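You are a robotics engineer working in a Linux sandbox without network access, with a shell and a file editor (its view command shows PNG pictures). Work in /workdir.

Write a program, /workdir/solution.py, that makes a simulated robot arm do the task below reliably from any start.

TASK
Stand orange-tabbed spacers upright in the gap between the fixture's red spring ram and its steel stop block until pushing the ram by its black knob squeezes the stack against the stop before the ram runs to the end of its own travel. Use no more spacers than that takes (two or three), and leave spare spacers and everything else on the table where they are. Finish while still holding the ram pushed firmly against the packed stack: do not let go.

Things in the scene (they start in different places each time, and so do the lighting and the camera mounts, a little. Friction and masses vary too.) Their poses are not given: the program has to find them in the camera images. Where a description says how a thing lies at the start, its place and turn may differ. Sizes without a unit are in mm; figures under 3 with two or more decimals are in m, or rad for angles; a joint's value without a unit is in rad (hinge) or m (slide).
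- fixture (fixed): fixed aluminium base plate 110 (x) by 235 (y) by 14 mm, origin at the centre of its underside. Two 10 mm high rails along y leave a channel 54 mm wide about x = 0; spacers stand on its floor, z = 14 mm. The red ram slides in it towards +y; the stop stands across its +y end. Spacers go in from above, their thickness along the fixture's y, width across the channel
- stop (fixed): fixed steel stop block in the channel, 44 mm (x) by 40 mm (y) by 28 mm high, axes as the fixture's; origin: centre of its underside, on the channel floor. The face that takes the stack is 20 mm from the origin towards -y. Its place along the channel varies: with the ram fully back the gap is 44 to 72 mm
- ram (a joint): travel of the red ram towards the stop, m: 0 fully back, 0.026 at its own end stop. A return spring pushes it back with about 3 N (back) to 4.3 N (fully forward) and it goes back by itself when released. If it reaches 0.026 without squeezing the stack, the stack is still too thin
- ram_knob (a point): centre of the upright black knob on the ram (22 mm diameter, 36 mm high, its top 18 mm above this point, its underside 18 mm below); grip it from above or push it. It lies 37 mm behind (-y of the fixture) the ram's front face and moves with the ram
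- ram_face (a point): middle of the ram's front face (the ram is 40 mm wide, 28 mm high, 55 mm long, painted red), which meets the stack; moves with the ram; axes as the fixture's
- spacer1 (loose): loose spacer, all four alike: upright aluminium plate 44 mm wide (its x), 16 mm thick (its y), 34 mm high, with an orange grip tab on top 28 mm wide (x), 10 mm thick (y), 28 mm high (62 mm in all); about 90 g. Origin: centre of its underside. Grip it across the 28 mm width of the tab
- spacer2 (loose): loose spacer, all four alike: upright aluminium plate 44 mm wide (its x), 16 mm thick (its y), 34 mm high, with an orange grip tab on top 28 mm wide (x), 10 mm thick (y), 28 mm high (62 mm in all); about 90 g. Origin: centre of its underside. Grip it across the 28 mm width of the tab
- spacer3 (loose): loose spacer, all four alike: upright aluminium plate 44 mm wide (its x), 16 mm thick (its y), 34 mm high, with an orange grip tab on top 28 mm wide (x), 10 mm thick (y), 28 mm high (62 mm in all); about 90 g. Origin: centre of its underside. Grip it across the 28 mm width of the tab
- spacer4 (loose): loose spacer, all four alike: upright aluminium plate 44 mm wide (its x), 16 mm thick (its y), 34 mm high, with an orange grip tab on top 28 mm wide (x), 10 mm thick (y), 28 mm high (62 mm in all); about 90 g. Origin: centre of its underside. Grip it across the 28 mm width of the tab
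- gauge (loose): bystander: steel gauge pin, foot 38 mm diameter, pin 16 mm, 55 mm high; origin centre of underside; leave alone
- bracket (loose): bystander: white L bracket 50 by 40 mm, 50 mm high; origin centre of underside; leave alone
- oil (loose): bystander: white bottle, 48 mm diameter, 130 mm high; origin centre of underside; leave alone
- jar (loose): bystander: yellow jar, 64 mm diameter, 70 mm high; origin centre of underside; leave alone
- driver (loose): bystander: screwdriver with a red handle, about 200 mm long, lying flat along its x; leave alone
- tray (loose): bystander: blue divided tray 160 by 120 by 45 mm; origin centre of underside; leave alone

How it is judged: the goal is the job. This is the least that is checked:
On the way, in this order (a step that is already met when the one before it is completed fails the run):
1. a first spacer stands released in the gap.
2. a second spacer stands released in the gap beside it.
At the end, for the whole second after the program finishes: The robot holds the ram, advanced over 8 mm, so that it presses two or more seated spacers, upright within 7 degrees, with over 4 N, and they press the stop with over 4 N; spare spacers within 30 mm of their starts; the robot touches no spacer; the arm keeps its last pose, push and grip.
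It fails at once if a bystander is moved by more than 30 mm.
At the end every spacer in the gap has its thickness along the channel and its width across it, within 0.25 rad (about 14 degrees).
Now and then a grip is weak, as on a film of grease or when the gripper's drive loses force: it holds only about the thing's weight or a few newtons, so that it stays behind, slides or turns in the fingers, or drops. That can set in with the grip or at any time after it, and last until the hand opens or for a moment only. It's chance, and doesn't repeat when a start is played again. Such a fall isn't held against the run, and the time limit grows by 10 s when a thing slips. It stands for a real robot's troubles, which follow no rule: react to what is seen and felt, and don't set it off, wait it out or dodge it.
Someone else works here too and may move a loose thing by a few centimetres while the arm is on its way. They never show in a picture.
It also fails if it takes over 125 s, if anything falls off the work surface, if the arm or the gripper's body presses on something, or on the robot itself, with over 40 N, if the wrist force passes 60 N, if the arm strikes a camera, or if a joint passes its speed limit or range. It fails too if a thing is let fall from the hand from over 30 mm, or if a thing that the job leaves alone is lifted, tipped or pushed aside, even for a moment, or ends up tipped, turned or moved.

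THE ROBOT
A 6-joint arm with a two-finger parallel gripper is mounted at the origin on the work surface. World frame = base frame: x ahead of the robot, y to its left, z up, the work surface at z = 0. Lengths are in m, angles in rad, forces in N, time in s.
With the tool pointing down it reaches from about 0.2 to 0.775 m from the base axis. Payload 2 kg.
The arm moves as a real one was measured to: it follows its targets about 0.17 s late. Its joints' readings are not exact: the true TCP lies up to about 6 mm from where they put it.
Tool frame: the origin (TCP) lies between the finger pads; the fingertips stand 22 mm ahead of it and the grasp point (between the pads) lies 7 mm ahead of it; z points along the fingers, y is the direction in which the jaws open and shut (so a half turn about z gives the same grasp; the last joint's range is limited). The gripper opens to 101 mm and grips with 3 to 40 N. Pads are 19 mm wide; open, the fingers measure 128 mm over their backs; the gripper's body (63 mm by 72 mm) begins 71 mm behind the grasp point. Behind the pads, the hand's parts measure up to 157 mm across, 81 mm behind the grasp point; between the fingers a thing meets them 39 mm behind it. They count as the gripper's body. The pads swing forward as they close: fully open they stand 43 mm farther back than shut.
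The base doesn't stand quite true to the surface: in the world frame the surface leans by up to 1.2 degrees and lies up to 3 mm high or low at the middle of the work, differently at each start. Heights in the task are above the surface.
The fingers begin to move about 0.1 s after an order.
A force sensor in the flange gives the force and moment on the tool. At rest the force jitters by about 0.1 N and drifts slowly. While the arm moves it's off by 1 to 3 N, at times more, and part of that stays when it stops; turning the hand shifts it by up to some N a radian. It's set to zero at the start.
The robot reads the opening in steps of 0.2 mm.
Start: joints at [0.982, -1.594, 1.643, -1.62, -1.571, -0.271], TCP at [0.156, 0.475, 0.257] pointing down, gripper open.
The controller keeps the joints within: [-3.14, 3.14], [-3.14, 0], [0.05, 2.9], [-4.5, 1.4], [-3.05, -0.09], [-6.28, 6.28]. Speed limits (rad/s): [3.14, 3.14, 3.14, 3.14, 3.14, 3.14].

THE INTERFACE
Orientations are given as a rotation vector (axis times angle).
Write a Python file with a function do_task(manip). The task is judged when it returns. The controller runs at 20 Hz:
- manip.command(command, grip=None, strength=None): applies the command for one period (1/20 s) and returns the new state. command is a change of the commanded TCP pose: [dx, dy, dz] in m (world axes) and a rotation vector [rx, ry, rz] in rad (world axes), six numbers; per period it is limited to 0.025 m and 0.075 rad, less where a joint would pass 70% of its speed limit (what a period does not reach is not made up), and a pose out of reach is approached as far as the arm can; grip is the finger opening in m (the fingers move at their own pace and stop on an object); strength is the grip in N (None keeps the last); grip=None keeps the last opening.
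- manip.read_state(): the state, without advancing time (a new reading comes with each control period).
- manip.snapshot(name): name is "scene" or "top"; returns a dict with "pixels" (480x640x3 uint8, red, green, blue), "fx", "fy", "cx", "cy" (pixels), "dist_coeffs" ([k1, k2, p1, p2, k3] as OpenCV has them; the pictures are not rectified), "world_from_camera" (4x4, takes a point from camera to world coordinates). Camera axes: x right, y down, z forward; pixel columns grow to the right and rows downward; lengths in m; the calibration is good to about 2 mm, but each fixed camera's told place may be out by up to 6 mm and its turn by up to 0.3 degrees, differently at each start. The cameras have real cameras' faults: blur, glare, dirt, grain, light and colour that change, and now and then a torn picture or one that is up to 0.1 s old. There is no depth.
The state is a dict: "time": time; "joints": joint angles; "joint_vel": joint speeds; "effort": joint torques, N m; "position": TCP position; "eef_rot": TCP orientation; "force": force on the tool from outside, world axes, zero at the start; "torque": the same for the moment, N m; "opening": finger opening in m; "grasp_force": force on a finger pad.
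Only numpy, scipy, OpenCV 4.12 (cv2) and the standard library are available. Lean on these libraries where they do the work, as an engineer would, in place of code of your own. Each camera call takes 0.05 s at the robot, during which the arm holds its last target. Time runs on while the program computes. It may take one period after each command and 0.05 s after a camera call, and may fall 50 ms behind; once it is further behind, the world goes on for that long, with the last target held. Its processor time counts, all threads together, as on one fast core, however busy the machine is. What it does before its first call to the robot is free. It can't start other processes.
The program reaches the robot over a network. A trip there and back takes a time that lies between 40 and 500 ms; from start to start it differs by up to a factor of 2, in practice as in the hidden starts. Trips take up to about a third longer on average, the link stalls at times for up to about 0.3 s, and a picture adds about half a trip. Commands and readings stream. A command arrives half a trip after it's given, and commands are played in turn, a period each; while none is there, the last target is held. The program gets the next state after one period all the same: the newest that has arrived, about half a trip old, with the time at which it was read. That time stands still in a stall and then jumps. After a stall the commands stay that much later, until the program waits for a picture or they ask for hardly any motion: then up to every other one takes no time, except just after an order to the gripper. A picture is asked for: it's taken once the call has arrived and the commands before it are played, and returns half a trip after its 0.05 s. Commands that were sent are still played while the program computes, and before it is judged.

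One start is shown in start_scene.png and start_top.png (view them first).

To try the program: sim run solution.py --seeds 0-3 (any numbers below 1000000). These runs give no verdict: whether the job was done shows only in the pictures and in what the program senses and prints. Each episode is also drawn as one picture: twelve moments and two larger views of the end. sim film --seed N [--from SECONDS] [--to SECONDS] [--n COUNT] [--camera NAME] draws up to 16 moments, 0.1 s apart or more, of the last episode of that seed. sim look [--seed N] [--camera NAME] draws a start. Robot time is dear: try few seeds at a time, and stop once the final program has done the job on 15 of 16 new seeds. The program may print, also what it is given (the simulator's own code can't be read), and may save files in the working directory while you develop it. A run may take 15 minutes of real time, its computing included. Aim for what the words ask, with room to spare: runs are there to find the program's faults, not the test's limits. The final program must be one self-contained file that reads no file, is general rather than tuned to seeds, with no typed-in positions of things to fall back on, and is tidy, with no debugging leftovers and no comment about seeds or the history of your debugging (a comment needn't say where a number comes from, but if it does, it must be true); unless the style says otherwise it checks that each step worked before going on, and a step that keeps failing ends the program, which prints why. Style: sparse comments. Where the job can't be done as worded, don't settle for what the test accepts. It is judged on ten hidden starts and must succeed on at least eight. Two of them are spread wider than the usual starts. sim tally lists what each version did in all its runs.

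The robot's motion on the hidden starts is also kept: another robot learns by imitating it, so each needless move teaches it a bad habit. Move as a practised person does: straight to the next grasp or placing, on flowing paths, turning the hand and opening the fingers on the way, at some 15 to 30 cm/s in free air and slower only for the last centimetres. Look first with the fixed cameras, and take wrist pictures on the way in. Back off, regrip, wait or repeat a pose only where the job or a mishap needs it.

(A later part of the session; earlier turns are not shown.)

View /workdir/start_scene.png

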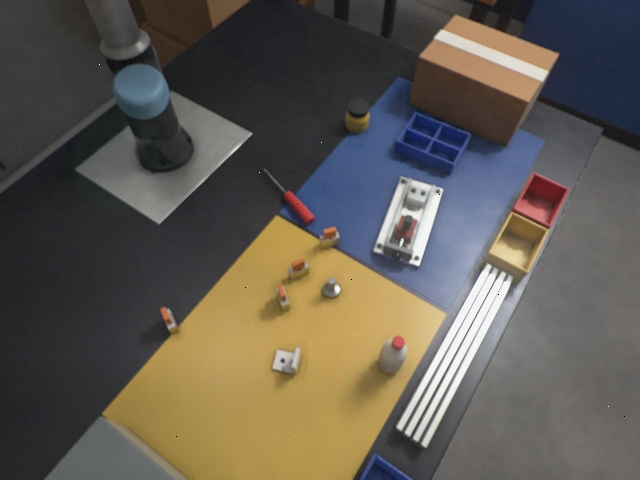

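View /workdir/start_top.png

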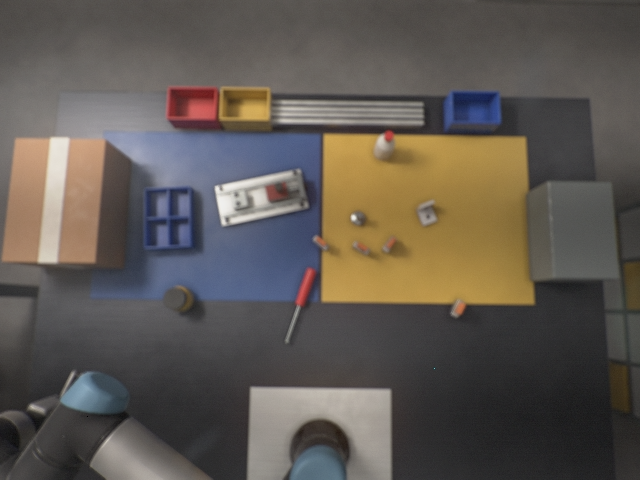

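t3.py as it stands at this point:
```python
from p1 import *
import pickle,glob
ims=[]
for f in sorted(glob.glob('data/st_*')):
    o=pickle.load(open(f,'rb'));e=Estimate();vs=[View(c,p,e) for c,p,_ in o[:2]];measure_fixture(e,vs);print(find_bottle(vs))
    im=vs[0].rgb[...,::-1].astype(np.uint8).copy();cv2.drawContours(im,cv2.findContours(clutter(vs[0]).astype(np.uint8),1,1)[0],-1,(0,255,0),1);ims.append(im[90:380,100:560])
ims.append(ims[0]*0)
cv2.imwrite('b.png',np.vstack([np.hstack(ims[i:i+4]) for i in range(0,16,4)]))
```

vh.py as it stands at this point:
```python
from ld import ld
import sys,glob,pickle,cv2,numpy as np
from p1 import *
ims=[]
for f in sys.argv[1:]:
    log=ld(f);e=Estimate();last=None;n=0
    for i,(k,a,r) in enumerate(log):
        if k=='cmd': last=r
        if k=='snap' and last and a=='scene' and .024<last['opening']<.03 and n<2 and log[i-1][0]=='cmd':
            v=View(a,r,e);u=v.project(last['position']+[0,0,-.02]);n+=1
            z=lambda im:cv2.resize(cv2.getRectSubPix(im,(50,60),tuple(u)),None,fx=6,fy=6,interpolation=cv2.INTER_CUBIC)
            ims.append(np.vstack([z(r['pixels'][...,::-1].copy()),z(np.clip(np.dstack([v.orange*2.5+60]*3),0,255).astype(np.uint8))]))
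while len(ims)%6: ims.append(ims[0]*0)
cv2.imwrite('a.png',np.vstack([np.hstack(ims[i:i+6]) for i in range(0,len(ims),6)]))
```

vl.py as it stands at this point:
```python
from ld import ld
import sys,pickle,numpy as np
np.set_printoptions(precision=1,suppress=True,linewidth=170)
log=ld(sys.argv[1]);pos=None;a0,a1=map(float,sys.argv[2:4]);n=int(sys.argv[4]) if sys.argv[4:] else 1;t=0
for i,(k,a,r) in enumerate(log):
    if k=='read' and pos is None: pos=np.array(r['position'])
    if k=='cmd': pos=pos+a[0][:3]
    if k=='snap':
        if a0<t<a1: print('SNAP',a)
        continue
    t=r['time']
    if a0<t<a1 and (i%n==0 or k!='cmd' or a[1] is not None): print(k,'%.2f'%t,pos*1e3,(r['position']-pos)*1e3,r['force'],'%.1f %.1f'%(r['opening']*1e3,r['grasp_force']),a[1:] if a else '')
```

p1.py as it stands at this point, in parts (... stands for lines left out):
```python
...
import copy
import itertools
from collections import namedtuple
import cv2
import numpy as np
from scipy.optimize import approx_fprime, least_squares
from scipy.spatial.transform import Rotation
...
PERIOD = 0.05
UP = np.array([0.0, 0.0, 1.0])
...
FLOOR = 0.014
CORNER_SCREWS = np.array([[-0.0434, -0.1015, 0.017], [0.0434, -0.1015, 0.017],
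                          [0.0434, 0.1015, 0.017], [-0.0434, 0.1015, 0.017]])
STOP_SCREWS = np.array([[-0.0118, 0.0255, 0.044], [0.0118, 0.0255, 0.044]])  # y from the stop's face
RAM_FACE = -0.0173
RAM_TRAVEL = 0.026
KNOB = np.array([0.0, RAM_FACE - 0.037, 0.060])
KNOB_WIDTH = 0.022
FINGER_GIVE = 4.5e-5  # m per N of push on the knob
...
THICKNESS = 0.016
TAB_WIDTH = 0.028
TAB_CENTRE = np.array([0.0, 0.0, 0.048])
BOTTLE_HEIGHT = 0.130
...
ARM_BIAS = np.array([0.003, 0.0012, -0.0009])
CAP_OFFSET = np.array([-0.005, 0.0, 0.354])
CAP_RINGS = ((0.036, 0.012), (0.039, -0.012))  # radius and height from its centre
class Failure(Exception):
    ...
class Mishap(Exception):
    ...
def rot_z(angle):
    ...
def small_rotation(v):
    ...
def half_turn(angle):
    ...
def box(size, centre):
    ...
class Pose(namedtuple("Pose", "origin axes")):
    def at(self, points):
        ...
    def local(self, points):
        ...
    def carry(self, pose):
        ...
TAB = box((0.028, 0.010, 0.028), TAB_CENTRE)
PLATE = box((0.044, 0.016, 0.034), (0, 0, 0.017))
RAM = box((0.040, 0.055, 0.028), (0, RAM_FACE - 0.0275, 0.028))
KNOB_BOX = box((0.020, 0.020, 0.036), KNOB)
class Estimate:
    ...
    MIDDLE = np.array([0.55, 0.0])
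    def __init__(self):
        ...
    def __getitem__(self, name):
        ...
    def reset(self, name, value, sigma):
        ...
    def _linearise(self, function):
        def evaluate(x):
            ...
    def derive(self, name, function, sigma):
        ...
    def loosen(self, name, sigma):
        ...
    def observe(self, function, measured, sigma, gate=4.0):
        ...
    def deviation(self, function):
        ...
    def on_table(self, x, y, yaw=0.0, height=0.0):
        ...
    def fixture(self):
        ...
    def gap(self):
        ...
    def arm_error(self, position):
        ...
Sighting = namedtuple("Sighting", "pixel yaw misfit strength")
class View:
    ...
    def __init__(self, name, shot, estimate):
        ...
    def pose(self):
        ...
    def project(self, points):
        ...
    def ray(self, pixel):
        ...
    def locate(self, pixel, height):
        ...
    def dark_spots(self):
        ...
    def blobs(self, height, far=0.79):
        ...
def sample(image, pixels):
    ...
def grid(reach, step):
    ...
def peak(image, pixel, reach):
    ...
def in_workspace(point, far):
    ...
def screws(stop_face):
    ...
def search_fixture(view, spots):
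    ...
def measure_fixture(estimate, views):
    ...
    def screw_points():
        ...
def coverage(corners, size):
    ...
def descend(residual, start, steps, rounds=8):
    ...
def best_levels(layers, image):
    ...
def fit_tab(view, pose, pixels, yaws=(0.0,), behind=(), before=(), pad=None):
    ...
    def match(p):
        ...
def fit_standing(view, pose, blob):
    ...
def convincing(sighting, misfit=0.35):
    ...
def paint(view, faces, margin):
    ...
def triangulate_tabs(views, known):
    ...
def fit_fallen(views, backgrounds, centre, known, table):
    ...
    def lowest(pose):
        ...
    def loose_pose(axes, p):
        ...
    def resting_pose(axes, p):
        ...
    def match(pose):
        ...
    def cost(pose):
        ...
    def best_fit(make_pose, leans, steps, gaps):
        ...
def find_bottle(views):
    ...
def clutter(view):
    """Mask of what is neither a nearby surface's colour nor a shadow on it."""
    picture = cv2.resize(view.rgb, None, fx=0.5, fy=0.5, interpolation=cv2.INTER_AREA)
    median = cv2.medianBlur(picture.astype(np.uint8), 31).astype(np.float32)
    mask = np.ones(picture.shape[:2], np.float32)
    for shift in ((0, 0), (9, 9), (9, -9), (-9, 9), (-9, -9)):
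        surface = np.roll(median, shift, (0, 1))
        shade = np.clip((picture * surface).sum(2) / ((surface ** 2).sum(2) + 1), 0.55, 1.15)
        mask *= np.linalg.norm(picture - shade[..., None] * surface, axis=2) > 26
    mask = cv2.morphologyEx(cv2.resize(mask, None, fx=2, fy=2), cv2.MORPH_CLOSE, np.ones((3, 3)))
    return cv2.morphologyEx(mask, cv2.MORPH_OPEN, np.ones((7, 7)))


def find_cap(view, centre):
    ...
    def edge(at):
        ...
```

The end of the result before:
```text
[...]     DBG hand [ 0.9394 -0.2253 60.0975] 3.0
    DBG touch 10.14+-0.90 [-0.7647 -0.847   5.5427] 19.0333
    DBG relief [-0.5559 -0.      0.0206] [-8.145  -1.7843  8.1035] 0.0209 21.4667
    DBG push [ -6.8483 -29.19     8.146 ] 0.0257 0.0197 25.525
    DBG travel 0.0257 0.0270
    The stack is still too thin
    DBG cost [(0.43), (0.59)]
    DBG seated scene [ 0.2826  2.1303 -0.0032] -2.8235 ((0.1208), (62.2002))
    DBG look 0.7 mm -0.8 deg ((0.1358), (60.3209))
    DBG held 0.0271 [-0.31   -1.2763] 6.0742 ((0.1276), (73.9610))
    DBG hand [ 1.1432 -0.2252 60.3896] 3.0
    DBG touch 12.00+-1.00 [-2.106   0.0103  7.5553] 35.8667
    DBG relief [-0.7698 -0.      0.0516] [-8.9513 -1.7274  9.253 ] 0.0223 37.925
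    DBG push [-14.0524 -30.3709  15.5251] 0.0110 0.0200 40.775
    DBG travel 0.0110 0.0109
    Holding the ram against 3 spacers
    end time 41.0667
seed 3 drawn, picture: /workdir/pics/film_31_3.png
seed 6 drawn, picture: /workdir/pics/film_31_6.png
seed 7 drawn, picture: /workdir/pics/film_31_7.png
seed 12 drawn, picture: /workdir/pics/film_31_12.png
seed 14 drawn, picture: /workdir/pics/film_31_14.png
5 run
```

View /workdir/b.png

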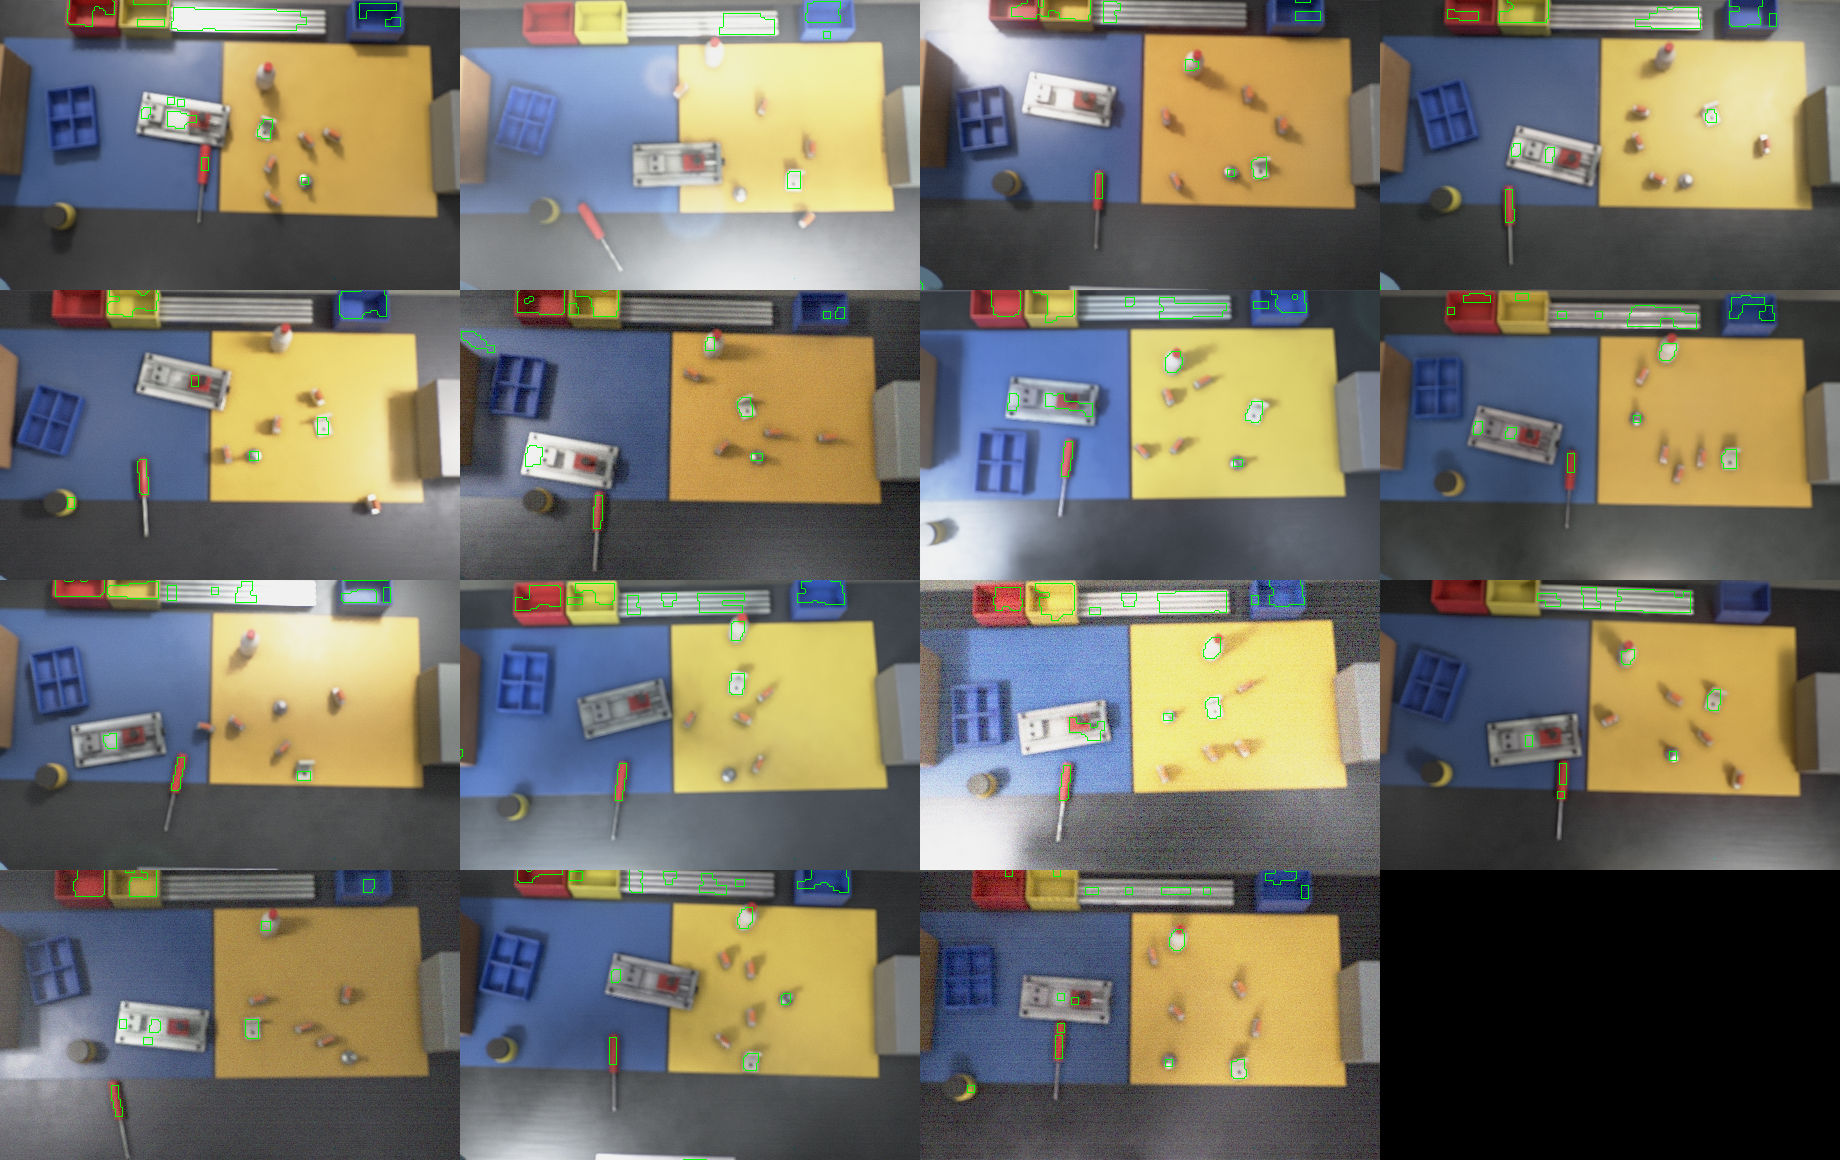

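```bash
cd /workdir; sed -i 's/    return cv2.morphologyEx(mask, cv2.MORPH_OPEN, np.ones((7, 7)))/    return cv2.dilate(cv2.morphologyEx(mask, cv2.MORPH_OPEN, np.ones((5, 5))), np.ones((3, 3)))/' p1.py; python3 t3.py >/dev/null
python3 vh.py data/run_{3986586,3640984,3443323}.pkl;  python3 vl.py data/run_3986586.pkl 16 22 2 | cut -c1-110; python3 vl.py data/run_3640984.pkl 4.6 10.2 2 | cut -c1-110
```

View /workdir/a.png

View /workdir/b.png

```text
cmd 16.01 [702.3 -57.3  88.4] [-6.2 22.7 31.6] [-2.3  0.8  0.9] 46.0 0.0 (None, None)
cmd 16.11 [702.3 -57.3  78.4] [-4.5 16.9 36.6] [-2.4  1.   2. ] 46.0 0.0 (None, None)
cmd 16.20 [702.3 -57.3  68.4] [-2.3  9.  37.7] [-2.  -1.1  0.6] 46.0 0.0 (None, None)
cmd 16.31 [702.3 -57.3  61.6] [-0.7  2.9 32.1] [-2.4 -0.5 -0.3] 46.0 0.0 (None, None)
cmd 16.41 [702.3 -57.3  60.9] [-0.2  0.9 22. ] [-1.6  0.3 -0. ] 46.0 0.0 (None, None)
cmd 16.45 [702.3 -57.3  60.9] [-0.1  0.5 17.8] [-1.8 -0.1  0.8] 46.0 0.0 (0.014, 20)
cmd 16.51 [702.3 -57.3  60.9] [-0.   0.3 12.1] [-2.2  0.6  0.2] 46.0 0.0 (None, None)
cmd 16.60 [702.3 -57.3  60.9] [-0.1  0.1  5.1] [-1.5 -0.1 -0.5] 46.0 0.0 (None, None)
cmd 16.71 [702.3 -57.3  60.9] [-0.1  0.   1.4] [-1.4 -0.5  0.4] 44.9 0.0 (None, None)
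cmd 16.81 [702.3 -57.3  60.9] [-0.   0.   0.4] [-2.1 -0.2 -0.1] 32.4 0.0 (None, None)
cmd 16.91 [702.3 -57.3  60.9] [ 0.2 -0.1  0.5] [-1.6  0.2  3.2] 27.1 18.6 (None, None)
cmd 17.01 [702.3 -57.3  62.7] [ 0.2 -0.1 -1.4] [-2.1 -0.3  4.1] 27.1 18.7 (None, None)
cmd 17.05 [702.3 -57.3  72.8] [  0.2  -0.1 -11.5] [-2.3  0.3  4.3] 27.1 18.7 (None, None)
cmd 17.05 [702.3 -57.3  93.3] [  0.2  -0.1 -32. ] [-2.3  0.3  4.3] 27.1 18.7 (None, None)
cmd 17.30 [702.3 -57.3 118.7] [ -0.1   0.  -56.9] [-2.6  0.5 -0.3] 27.1 18.3 (None, None)
cmd 17.41 [702.3 -57.3 144.4] [ -0.2   0.  -81.3] [-1.8  0.8 -1.9] 27.1 18.2 (None, None)
cmd 17.50 [702.3 -57.3 170. ] [  -0.3    0.1 -101.1] [-1.   1.  -2.2] 27.1 18.2 (None, None)
cmd 17.60 [702.3 -57.3 193.9] [  -0.2    0.  -110.3] [-2.3 -0.1 -1.8] 27.1 18.2 (None, None)
cmd 17.70 [701.5 -55.5 209.5] [   1.    -1.9 -104.4] [-1.5  0.9 -2.3] 27.1 18.2 (None, None)
cmd 17.81 [696.9 -45.6 214.7] [  5.9 -11.9 -83.1] [-2.3  0.4 -1.1] 27.1 18.3 (None, None)
cmd 17.91 [687.5 -25.3 215. ] [ 15.3 -32.1 -58.2] [-2.6 -0.8 -0.3] 27.1 18.3 (None, None)
cmd 18.01 [676.   -0.3 215. ] [ 26.9 -57.  -34.2] [-1.9 -0.1 -0.1] 27.1 18.3 (None, None)
cmd 18.11 [664.3  25.  215. ] [ 37.8 -80.8 -15.7] [-1.9 -1.6 -0.2] 27.1 18.3 (None, None)
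cmd 18.20 [652.6  50.3 215. ] [ 46.4 -99.8  -6.3] [-1.6 -1.7  0.2] 27.1 18.3 (None, None)
cmd 18.31 [640.9  75.6 215. ] [  50.4 -108.7   -1.9] [-1.7 -1.2 -0.2] 27.1 18.3 (None, None)
cmd 18.40 [629.2 101.  215. ] [  53.2 -114.3   -0.7] [-0.5 -0.9  0.4] 27.1 18.3 (None, None)
cmd 18.51 [617.5 126.3 215. ] [  53.  -113.5   -0.2] [-1.4  0.8  0.3] 27.1 18.3 (None, None)
cmd 18.61 [605.9 151.3 215. ] [  53.  -113.4   -0. ] [-0.5  0.4 -0.6] 27.1 18.2 (None, None)
cmd 18.70 [596.6 171.5 211.2] [  51.7 -110.5    3.8] [-0.6 -0.9 -0.2] 27.1 18.2 (None, None)
cmd 18.80 [592.  181.5 194.1] [ 44.6 -95.2  20.9] [-1.4  1.   0.9] 27.1 18.2 (None, None)
cmd 18.90 [591.1 183.3 171.7] [ 33.8 -71.7  43.3] [-2.  -0.3 -0.5] 27.1 18.2 (None, None)
cmd 19.01 [591.1 183.3 161.9] [ 21.3 -44.8  52.9] [-3.3  0.8  0.7] 27.1 18.2 (None, None)
cmd 19.11 [591.1 183.3 161.2] [ 11.5 -23.4  50.6] [-1.8 -0.8  1.6] 27.6 6.9 (None, None)
cmd 19.21 [591.1 183.3 161.2] [ 5.1 -9.4 38.8] [-2.9  1.3  0.3] 27.6 5.7 (None, None)
SNAP scene
read 19.58 [591.1 183.3 161.2] [-0.  -0.1  1. ] [-1.  -0.3 -0.2] 26.7 25.6 
cmd 19.70 [591.1 183.2 160.1] [-0.   0.   1.3] [-1.   0.2 -0.1] 26.7 25.6 (None, None)
cmd 19.80 [590.8 182.7 149.7] [ 0.3  0.6 11.5] [-0.7  0.3 -0.6] 26.7 25.6 (None, None)
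cmd 19.89 [590.5 182.4 134.3] [ 0.6  0.9 26.8] [-1.  -0.   0.2] 26.7 25.6 (None, None)
cmd 19.99 [590.4 182.5 120.4] [ 0.8  0.7 39.2] [-1.   0.5  0.7] 26.7 25.6 (None, None)
cmd 20.10 [590.2 182.5 106.4] [ 0.9  0.4 45.6] [-0.7 -0.1  0.6] 26.7 25.6 (None, None)
cmd 20.15 [590.1 182.5  93. ] [ 0.8  0.2 53.1] [-0.8  1.1  0.9] 26.7 25.6 (None, None)
cmd 20.15 [590.  182.5  84.7] [ 0.9  0.2 61.4] [-0.8  1.1  0.9] 26.7 25.6 (None, None)
cmd 20.39 [590.  182.5  81.4] [ 0.2 -0.1 33.3] [-1.9  0.8 -1.1] 26.7 25.6 (None, None)
cmd 20.50 [590.  182.6  78.8] [ 0.2 -0.1 29.6] [-1.5  0.2  0.6] 26.7 25.6 (None, None)
cmd 20.60 [590.  182.6  77.4] [ 0.4 -0.  23.7] [-1.5 -0.1  0.4] 26.7 25.6 (None, None)
cmd 20.70 [590.  182.6  77.4] [ 0.1 -0.  14.5] [-1.5  0.2 -0.5] 26.7 25.6 (None, None)
cmd 20.79 [590.  182.6  77.4] [-0.  -0.   8.5] [-1.1  0.4 -0.8] 26.7 25.6 (None, None)
cmd 20.88 [590.  182.6  77.4] [0.5 0.1 5.4] [-5.8  1.3 26.3] 26.7 28.2 (None, None)
cmd 20.99 [590.  183.2  78.3] [ 1.5 -0.1  3.9] [-8.7  2.2 44. ] 26.9 26.2 (None, None)
cmd 21.10 [590.1 184.5  80. ] [ 1.8 -1.3  2. ] [-8.3  1.2 43.1] 26.9 24.7 (None, None)
cmd 21.19 [590.2 185.9  81.7] [ 1.9 -2.5  0.2] [-9.4  1.9 47.2] 26.9 25.3 (None, None)
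cmd 21.29 [590.3 187.   83.1] [ 1.7 -3.3 -1.1] [-6.4  1.4 37.8] 26.9 24.3 (None, None)
cmd 21.39 [590.3 187.2  83.4] [ 1.5 -2.9 -1. ] [-0.4  0.2 22.6] 26.9 22.7 (0.046, None)
cmd 21.50 [590.3 187.2  83.4] [ 1.1 -2.  -0.7] [ 0.1 -1.3  9.1] 26.9 21.4 (None, None)
cmd 21.60 [590.3 187.2  83.4] [ 0.4 -0.9 -0.4] [-0.3 -1.1  2.6] 26.9 20.8 (None, None)
cmd 21.65 [590.3 187.2  84.4] [ 0.2 -0.6 -1.3] [-1.1 -0.  -0.5] 28.3 0.7 (0.046, None)
cmd 21.70 [590.3 187.2  88.7] [ 0.  -0.3 -5.6] [-1.1  0.2  0.5] 34.0 0.0 (None, None)
cmd 21.80 [590.4 185.2 107.9] [ -0.    1.9 -24.6] [-0.8  0.   0.3] 45.5 0.0 (None, None)
cmd 21.89 [590.5 174.4 120.7] [ -0.3  12.7 -37.2] [-0.8 -0.1 -0.1] 46.0 0.0 (None, None)
cmd 4.66 [501.7  26.2 111. ] [-7.4 12.7  9.9] [0.3 0.6 0.4] 46.0 0.0 (None, None)
cmd 4.76 [507.3  16.7 100.4] [-12.9  22.2  20.5] [ 0.5  0.6 -0.1] 46.0 0.0 (None, None)
cmd 4.87 [509.2  13.4  88.6] [-14.5  25.   32.1] [-0.1  1.2  0.1] 46.0 0.0 (None, None)
cmd 4.97 [509.2  13.4  78.6] [-12.8  22.1  39.9] [-0.7  1.3  0.2] 46.0 0.0 (None, None)
cmd 5.06 [509.2  13.4  68.6] [-9.2 16.1 45. ] [ 1. -0. -0.] 46.0 0.0 (None, None)
cmd 5.17 [509.2  13.4  61.8] [-4.1  7.5 42.3] [1.8 0.1 0.3] 46.0 0.0 (None, None)
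cmd 5.26 [509.2  13.4  61.1] [-1.5  2.9 33.2] [ 0.4 -0.3 -0.2] 46.0 0.0 (None, None)
cmd 5.29 [509.2  13.4  61.1] [-1.   2.  29.7] [ 0.8  0.  -0.2] 46.0 0.0 (0.014, 20)
cmd 5.37 [509.2  13.4  61.1] [-0.4  0.8 21.9] [ 1.3 -0.4  0.4] 46.0 0.0 (None, None)
cmd 5.47 [509.2  13.4  61.1] [-0.1  0.2 12. ] [ 0.3 -0.2  0.3] 46.0 0.0 (None, None)
cmd 5.56 [509.2  13.4  61.1] [-0.1  0.1  5.1] [ 0.9  0.  -0.6] 46.0 0.0 (None, None)
cmd 5.66 [509.2  13.4  61.1] [-0.1  0.   1.7] [ 0.5  0.7 -0.8] 45.5 0.0 (None, None)
cmd 5.76 [509.2  13.4  61.1] [-0.   0.   0.5] [1.1 0.4 0.5] 33.6 0.0 (None, None)
cmd 5.86 [509.2  13.4  61.5] [ 0.2 -0.1  0.1] [0.5 0.2 4.8] 27.1 18.2 (None, None)
cmd 5.96 [509.2  13.4  67.1] [ 0.3 -0.1 -5.6] [-0.2  0.5  6.2] 27.1 18.4 (None, None)
cmd 6.06 [509.2  13.4  84.1] [  0.3  -0.1 -22.6] [-0.3  0.3  6.3] 27.1 18.4 (None, None)
cmd 6.15 [509.2  13.4 110.1] [  0.3  -0.1 -48.6] [-0.4  0.2  6.5] 27.1 18.4 (None, None)
cmd 6.27 [509.2  13.4 136.1] [ -0.    0.  -74.2] [ 0.4  1.  -1.2] 27.1 18.0 (None, None)
cmd 6.36 [508.9  15.3 153.1] [  0.   -1.8 -87.3] [ 0.   0.1 -2. ] 27.1 18.0 (None, None)
cmd 6.47 [507.2  25.3 158.6] [  1.7 -11.9 -79. ] [ 0.3  0.8 -1.9] 27.1 18.0 (None, None)
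cmd 6.56 [503.9  45.8 158.8] [  5.5 -32.4 -59.9] [ 0.7  0.2 -1.8] 27.1 18.0 (None, None)
cmd 6.66 [499.8  71.1 158.6] [ 10.  -57.7 -35.9] [1.6 0.2 0.6] 27.1 18.1 (None, None)
cmd 6.75 [495.6  96.7 158.4] [ 14.  -82.  -17.6] [ 0.6  0.7 -0.1] 27.8 4.6 (None, None)
cmd 6.87 [491.5 122.3 158.1] [ 16.6 -98.9  -4.8] [ 0.5 -0.9 -0.9] 26.7 25.7 (None, None)
cmd 6.96 [487.3 148.  157.9] [  18.2 -109.9   -1.1] [ 0.6 -0.4 -1.3] 26.7 25.7 (None, None)
cmd 7.07 [483.2 173.6 157.7] [  18.6 -111.8    0.3] [ 0.5 -0.7 -1.4] 26.7 25.7 (None, None)
cmd 7.16 [479.  199.2 157.5] [  19.2 -115.     0.8] [ 1.7 -0.7 -1.2] 26.7 25.7 (None, None)
cmd 7.27 [474.8 224.8 157.3] [  19.  -113.3    0.9] [-0.  -1.7 -1.4] 26.7 25.7 (None, None)
cmd 7.37 [471.  248.6 157.1] [  18.7 -111.6    0.9] [ 0.5 -0.4 -0.6] 26.7 25.7 (None, None)
cmd 7.46 [468.5 264.2 156.9] [  17.4 -103.7    0.9] [-0.2  0.1 -0.2] 26.7 25.7 (None, None)
cmd 7.56 [467.6 269.4 156.9] [ 14.1 -83.3   0.7] [ 0.  -0.5 -1.2] 26.7 25.7 (None, None)
cmd 7.64 [467.6 269.7 156.9] [ 10.7 -62.3   0.5] [-0.8  1.6  0.1] 26.7 25.7 (None, None)
cmd 7.76 [467.6 269.7 156.9] [  6.1 -34.2   0.3] [-0.   0.5 -1.1] 26.7 25.7 (None, None)
SNAP scene
read 8.28 [467.6 269.7 156.9] [-0.  -0.2 -0.1] [ 0.6 -0.2 -0.9] 26.7 25.7 
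cmd 8.32 [467.7 270.1 155. ] [-0.1 -0.5  1.8] [ 0.2  0.2 -0.7] 26.7 25.7 (None, None)
cmd 8.43 [468.4 272.6 140.2] [-0.9 -2.9 16.6] [ 0.2 -0.2 -0.5] 26.7 25.7 (None, None)
cmd 8.53 [468.6 273.  125.5] [-1.1 -3.3 31.3] [ 0.2 -0.1 -0.6] 26.7 25.7 (None, None)
cmd 8.62 [468.8 272.9 111.6] [-1.2 -3.2 45.1] [-0.2 -0.2 -0.7] 26.7 25.7 (None, None)
cmd 8.72 [468.9 272.8  97.6] [-1.  -2.4 55.9] [0.6 0.2 0.4] 26.7 25.7 (None, None)
cmd 8.82 [469.  272.8  86.3] [-0.6 -0.9 57.5] [ 0.2 -0.4  0.6] 26.7 25.7 (None, None)
cmd 8.93 [469.  272.8  81.1] [-0.4 -0.1 48.7] [ 0.   0.2 -0.7] 26.7 25.7 (None, None)
cmd 9.03 [469.1 272.8  78.4] [-0.2  0.1 38.9] [ 0.   0.9 -0.9] 26.7 25.7 (None, None)
cmd 9.11 [469.1 272.7  76.1] [-0.1  0.1 29.8] [-0.2  0.6 -1.8] 26.7 25.7 (None, None)
cmd 9.22 [469.1 272.7  75.7] [-0.2  0.  16.3] [ 0.4 -0.2 -0.7] 26.7 25.7 (None, None)
cmd 9.33 [469.1 272.7  75.7] [-0.2 -0.   8.4] [-0.  -0.1 -0.8] 26.7 25.7 (None, None)
cmd 9.41 [469.1 272.7  75.7] [-0.1 -0.   5.1] [ 0.2  0.2 -0.8] 26.7 25.7 (None, None)
cmd 9.53 [469.1 272.7  75.7] [0.3 0.1 2.2] [-3.7 -0.7 18.7] 26.7 27.6 (None, None)
cmd 9.62 [469.1 273.5  76.6] [ 0.8 -0.5  1.2] [-5.8 -1.3 26.2] 26.7 28.3 (None, None)
cmd 9.72 [469.  274.9  78.2] [ 1.1 -1.8 -0.5] [-6.1 -1.3 28.5] 26.7 28.5 (None, None)
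cmd 9.82 [469.  275.1  78.4] [ 1.2 -2.  -0.7] [-6.5 -1.3 29.2] 26.7 28.5 (0.046, None)
cmd 9.92 [469.  275.1  78.4] [ 1.1 -1.9 -0.7] [-5.9 -1.6 27.3] 26.7 28.4 (None, None)
cmd 10.03 [469.  275.1  78.4] [ 0.9 -1.6 -0.5] [-1.8 -1.6 14.2] 26.7 27.1 (None, None)
cmd 10.07 [469.  275.1  79.6] [ 0.8 -1.2 -1.4] [ 0.3 -1.3  8. ] 26.7 26.5 (0.046, None)
cmd 10.13 [469.  275.1  84.1] [ 0.5 -0.7 -5.9] [ 0.4 -0.8  3.3] 26.7 26.0 (None, None)
```

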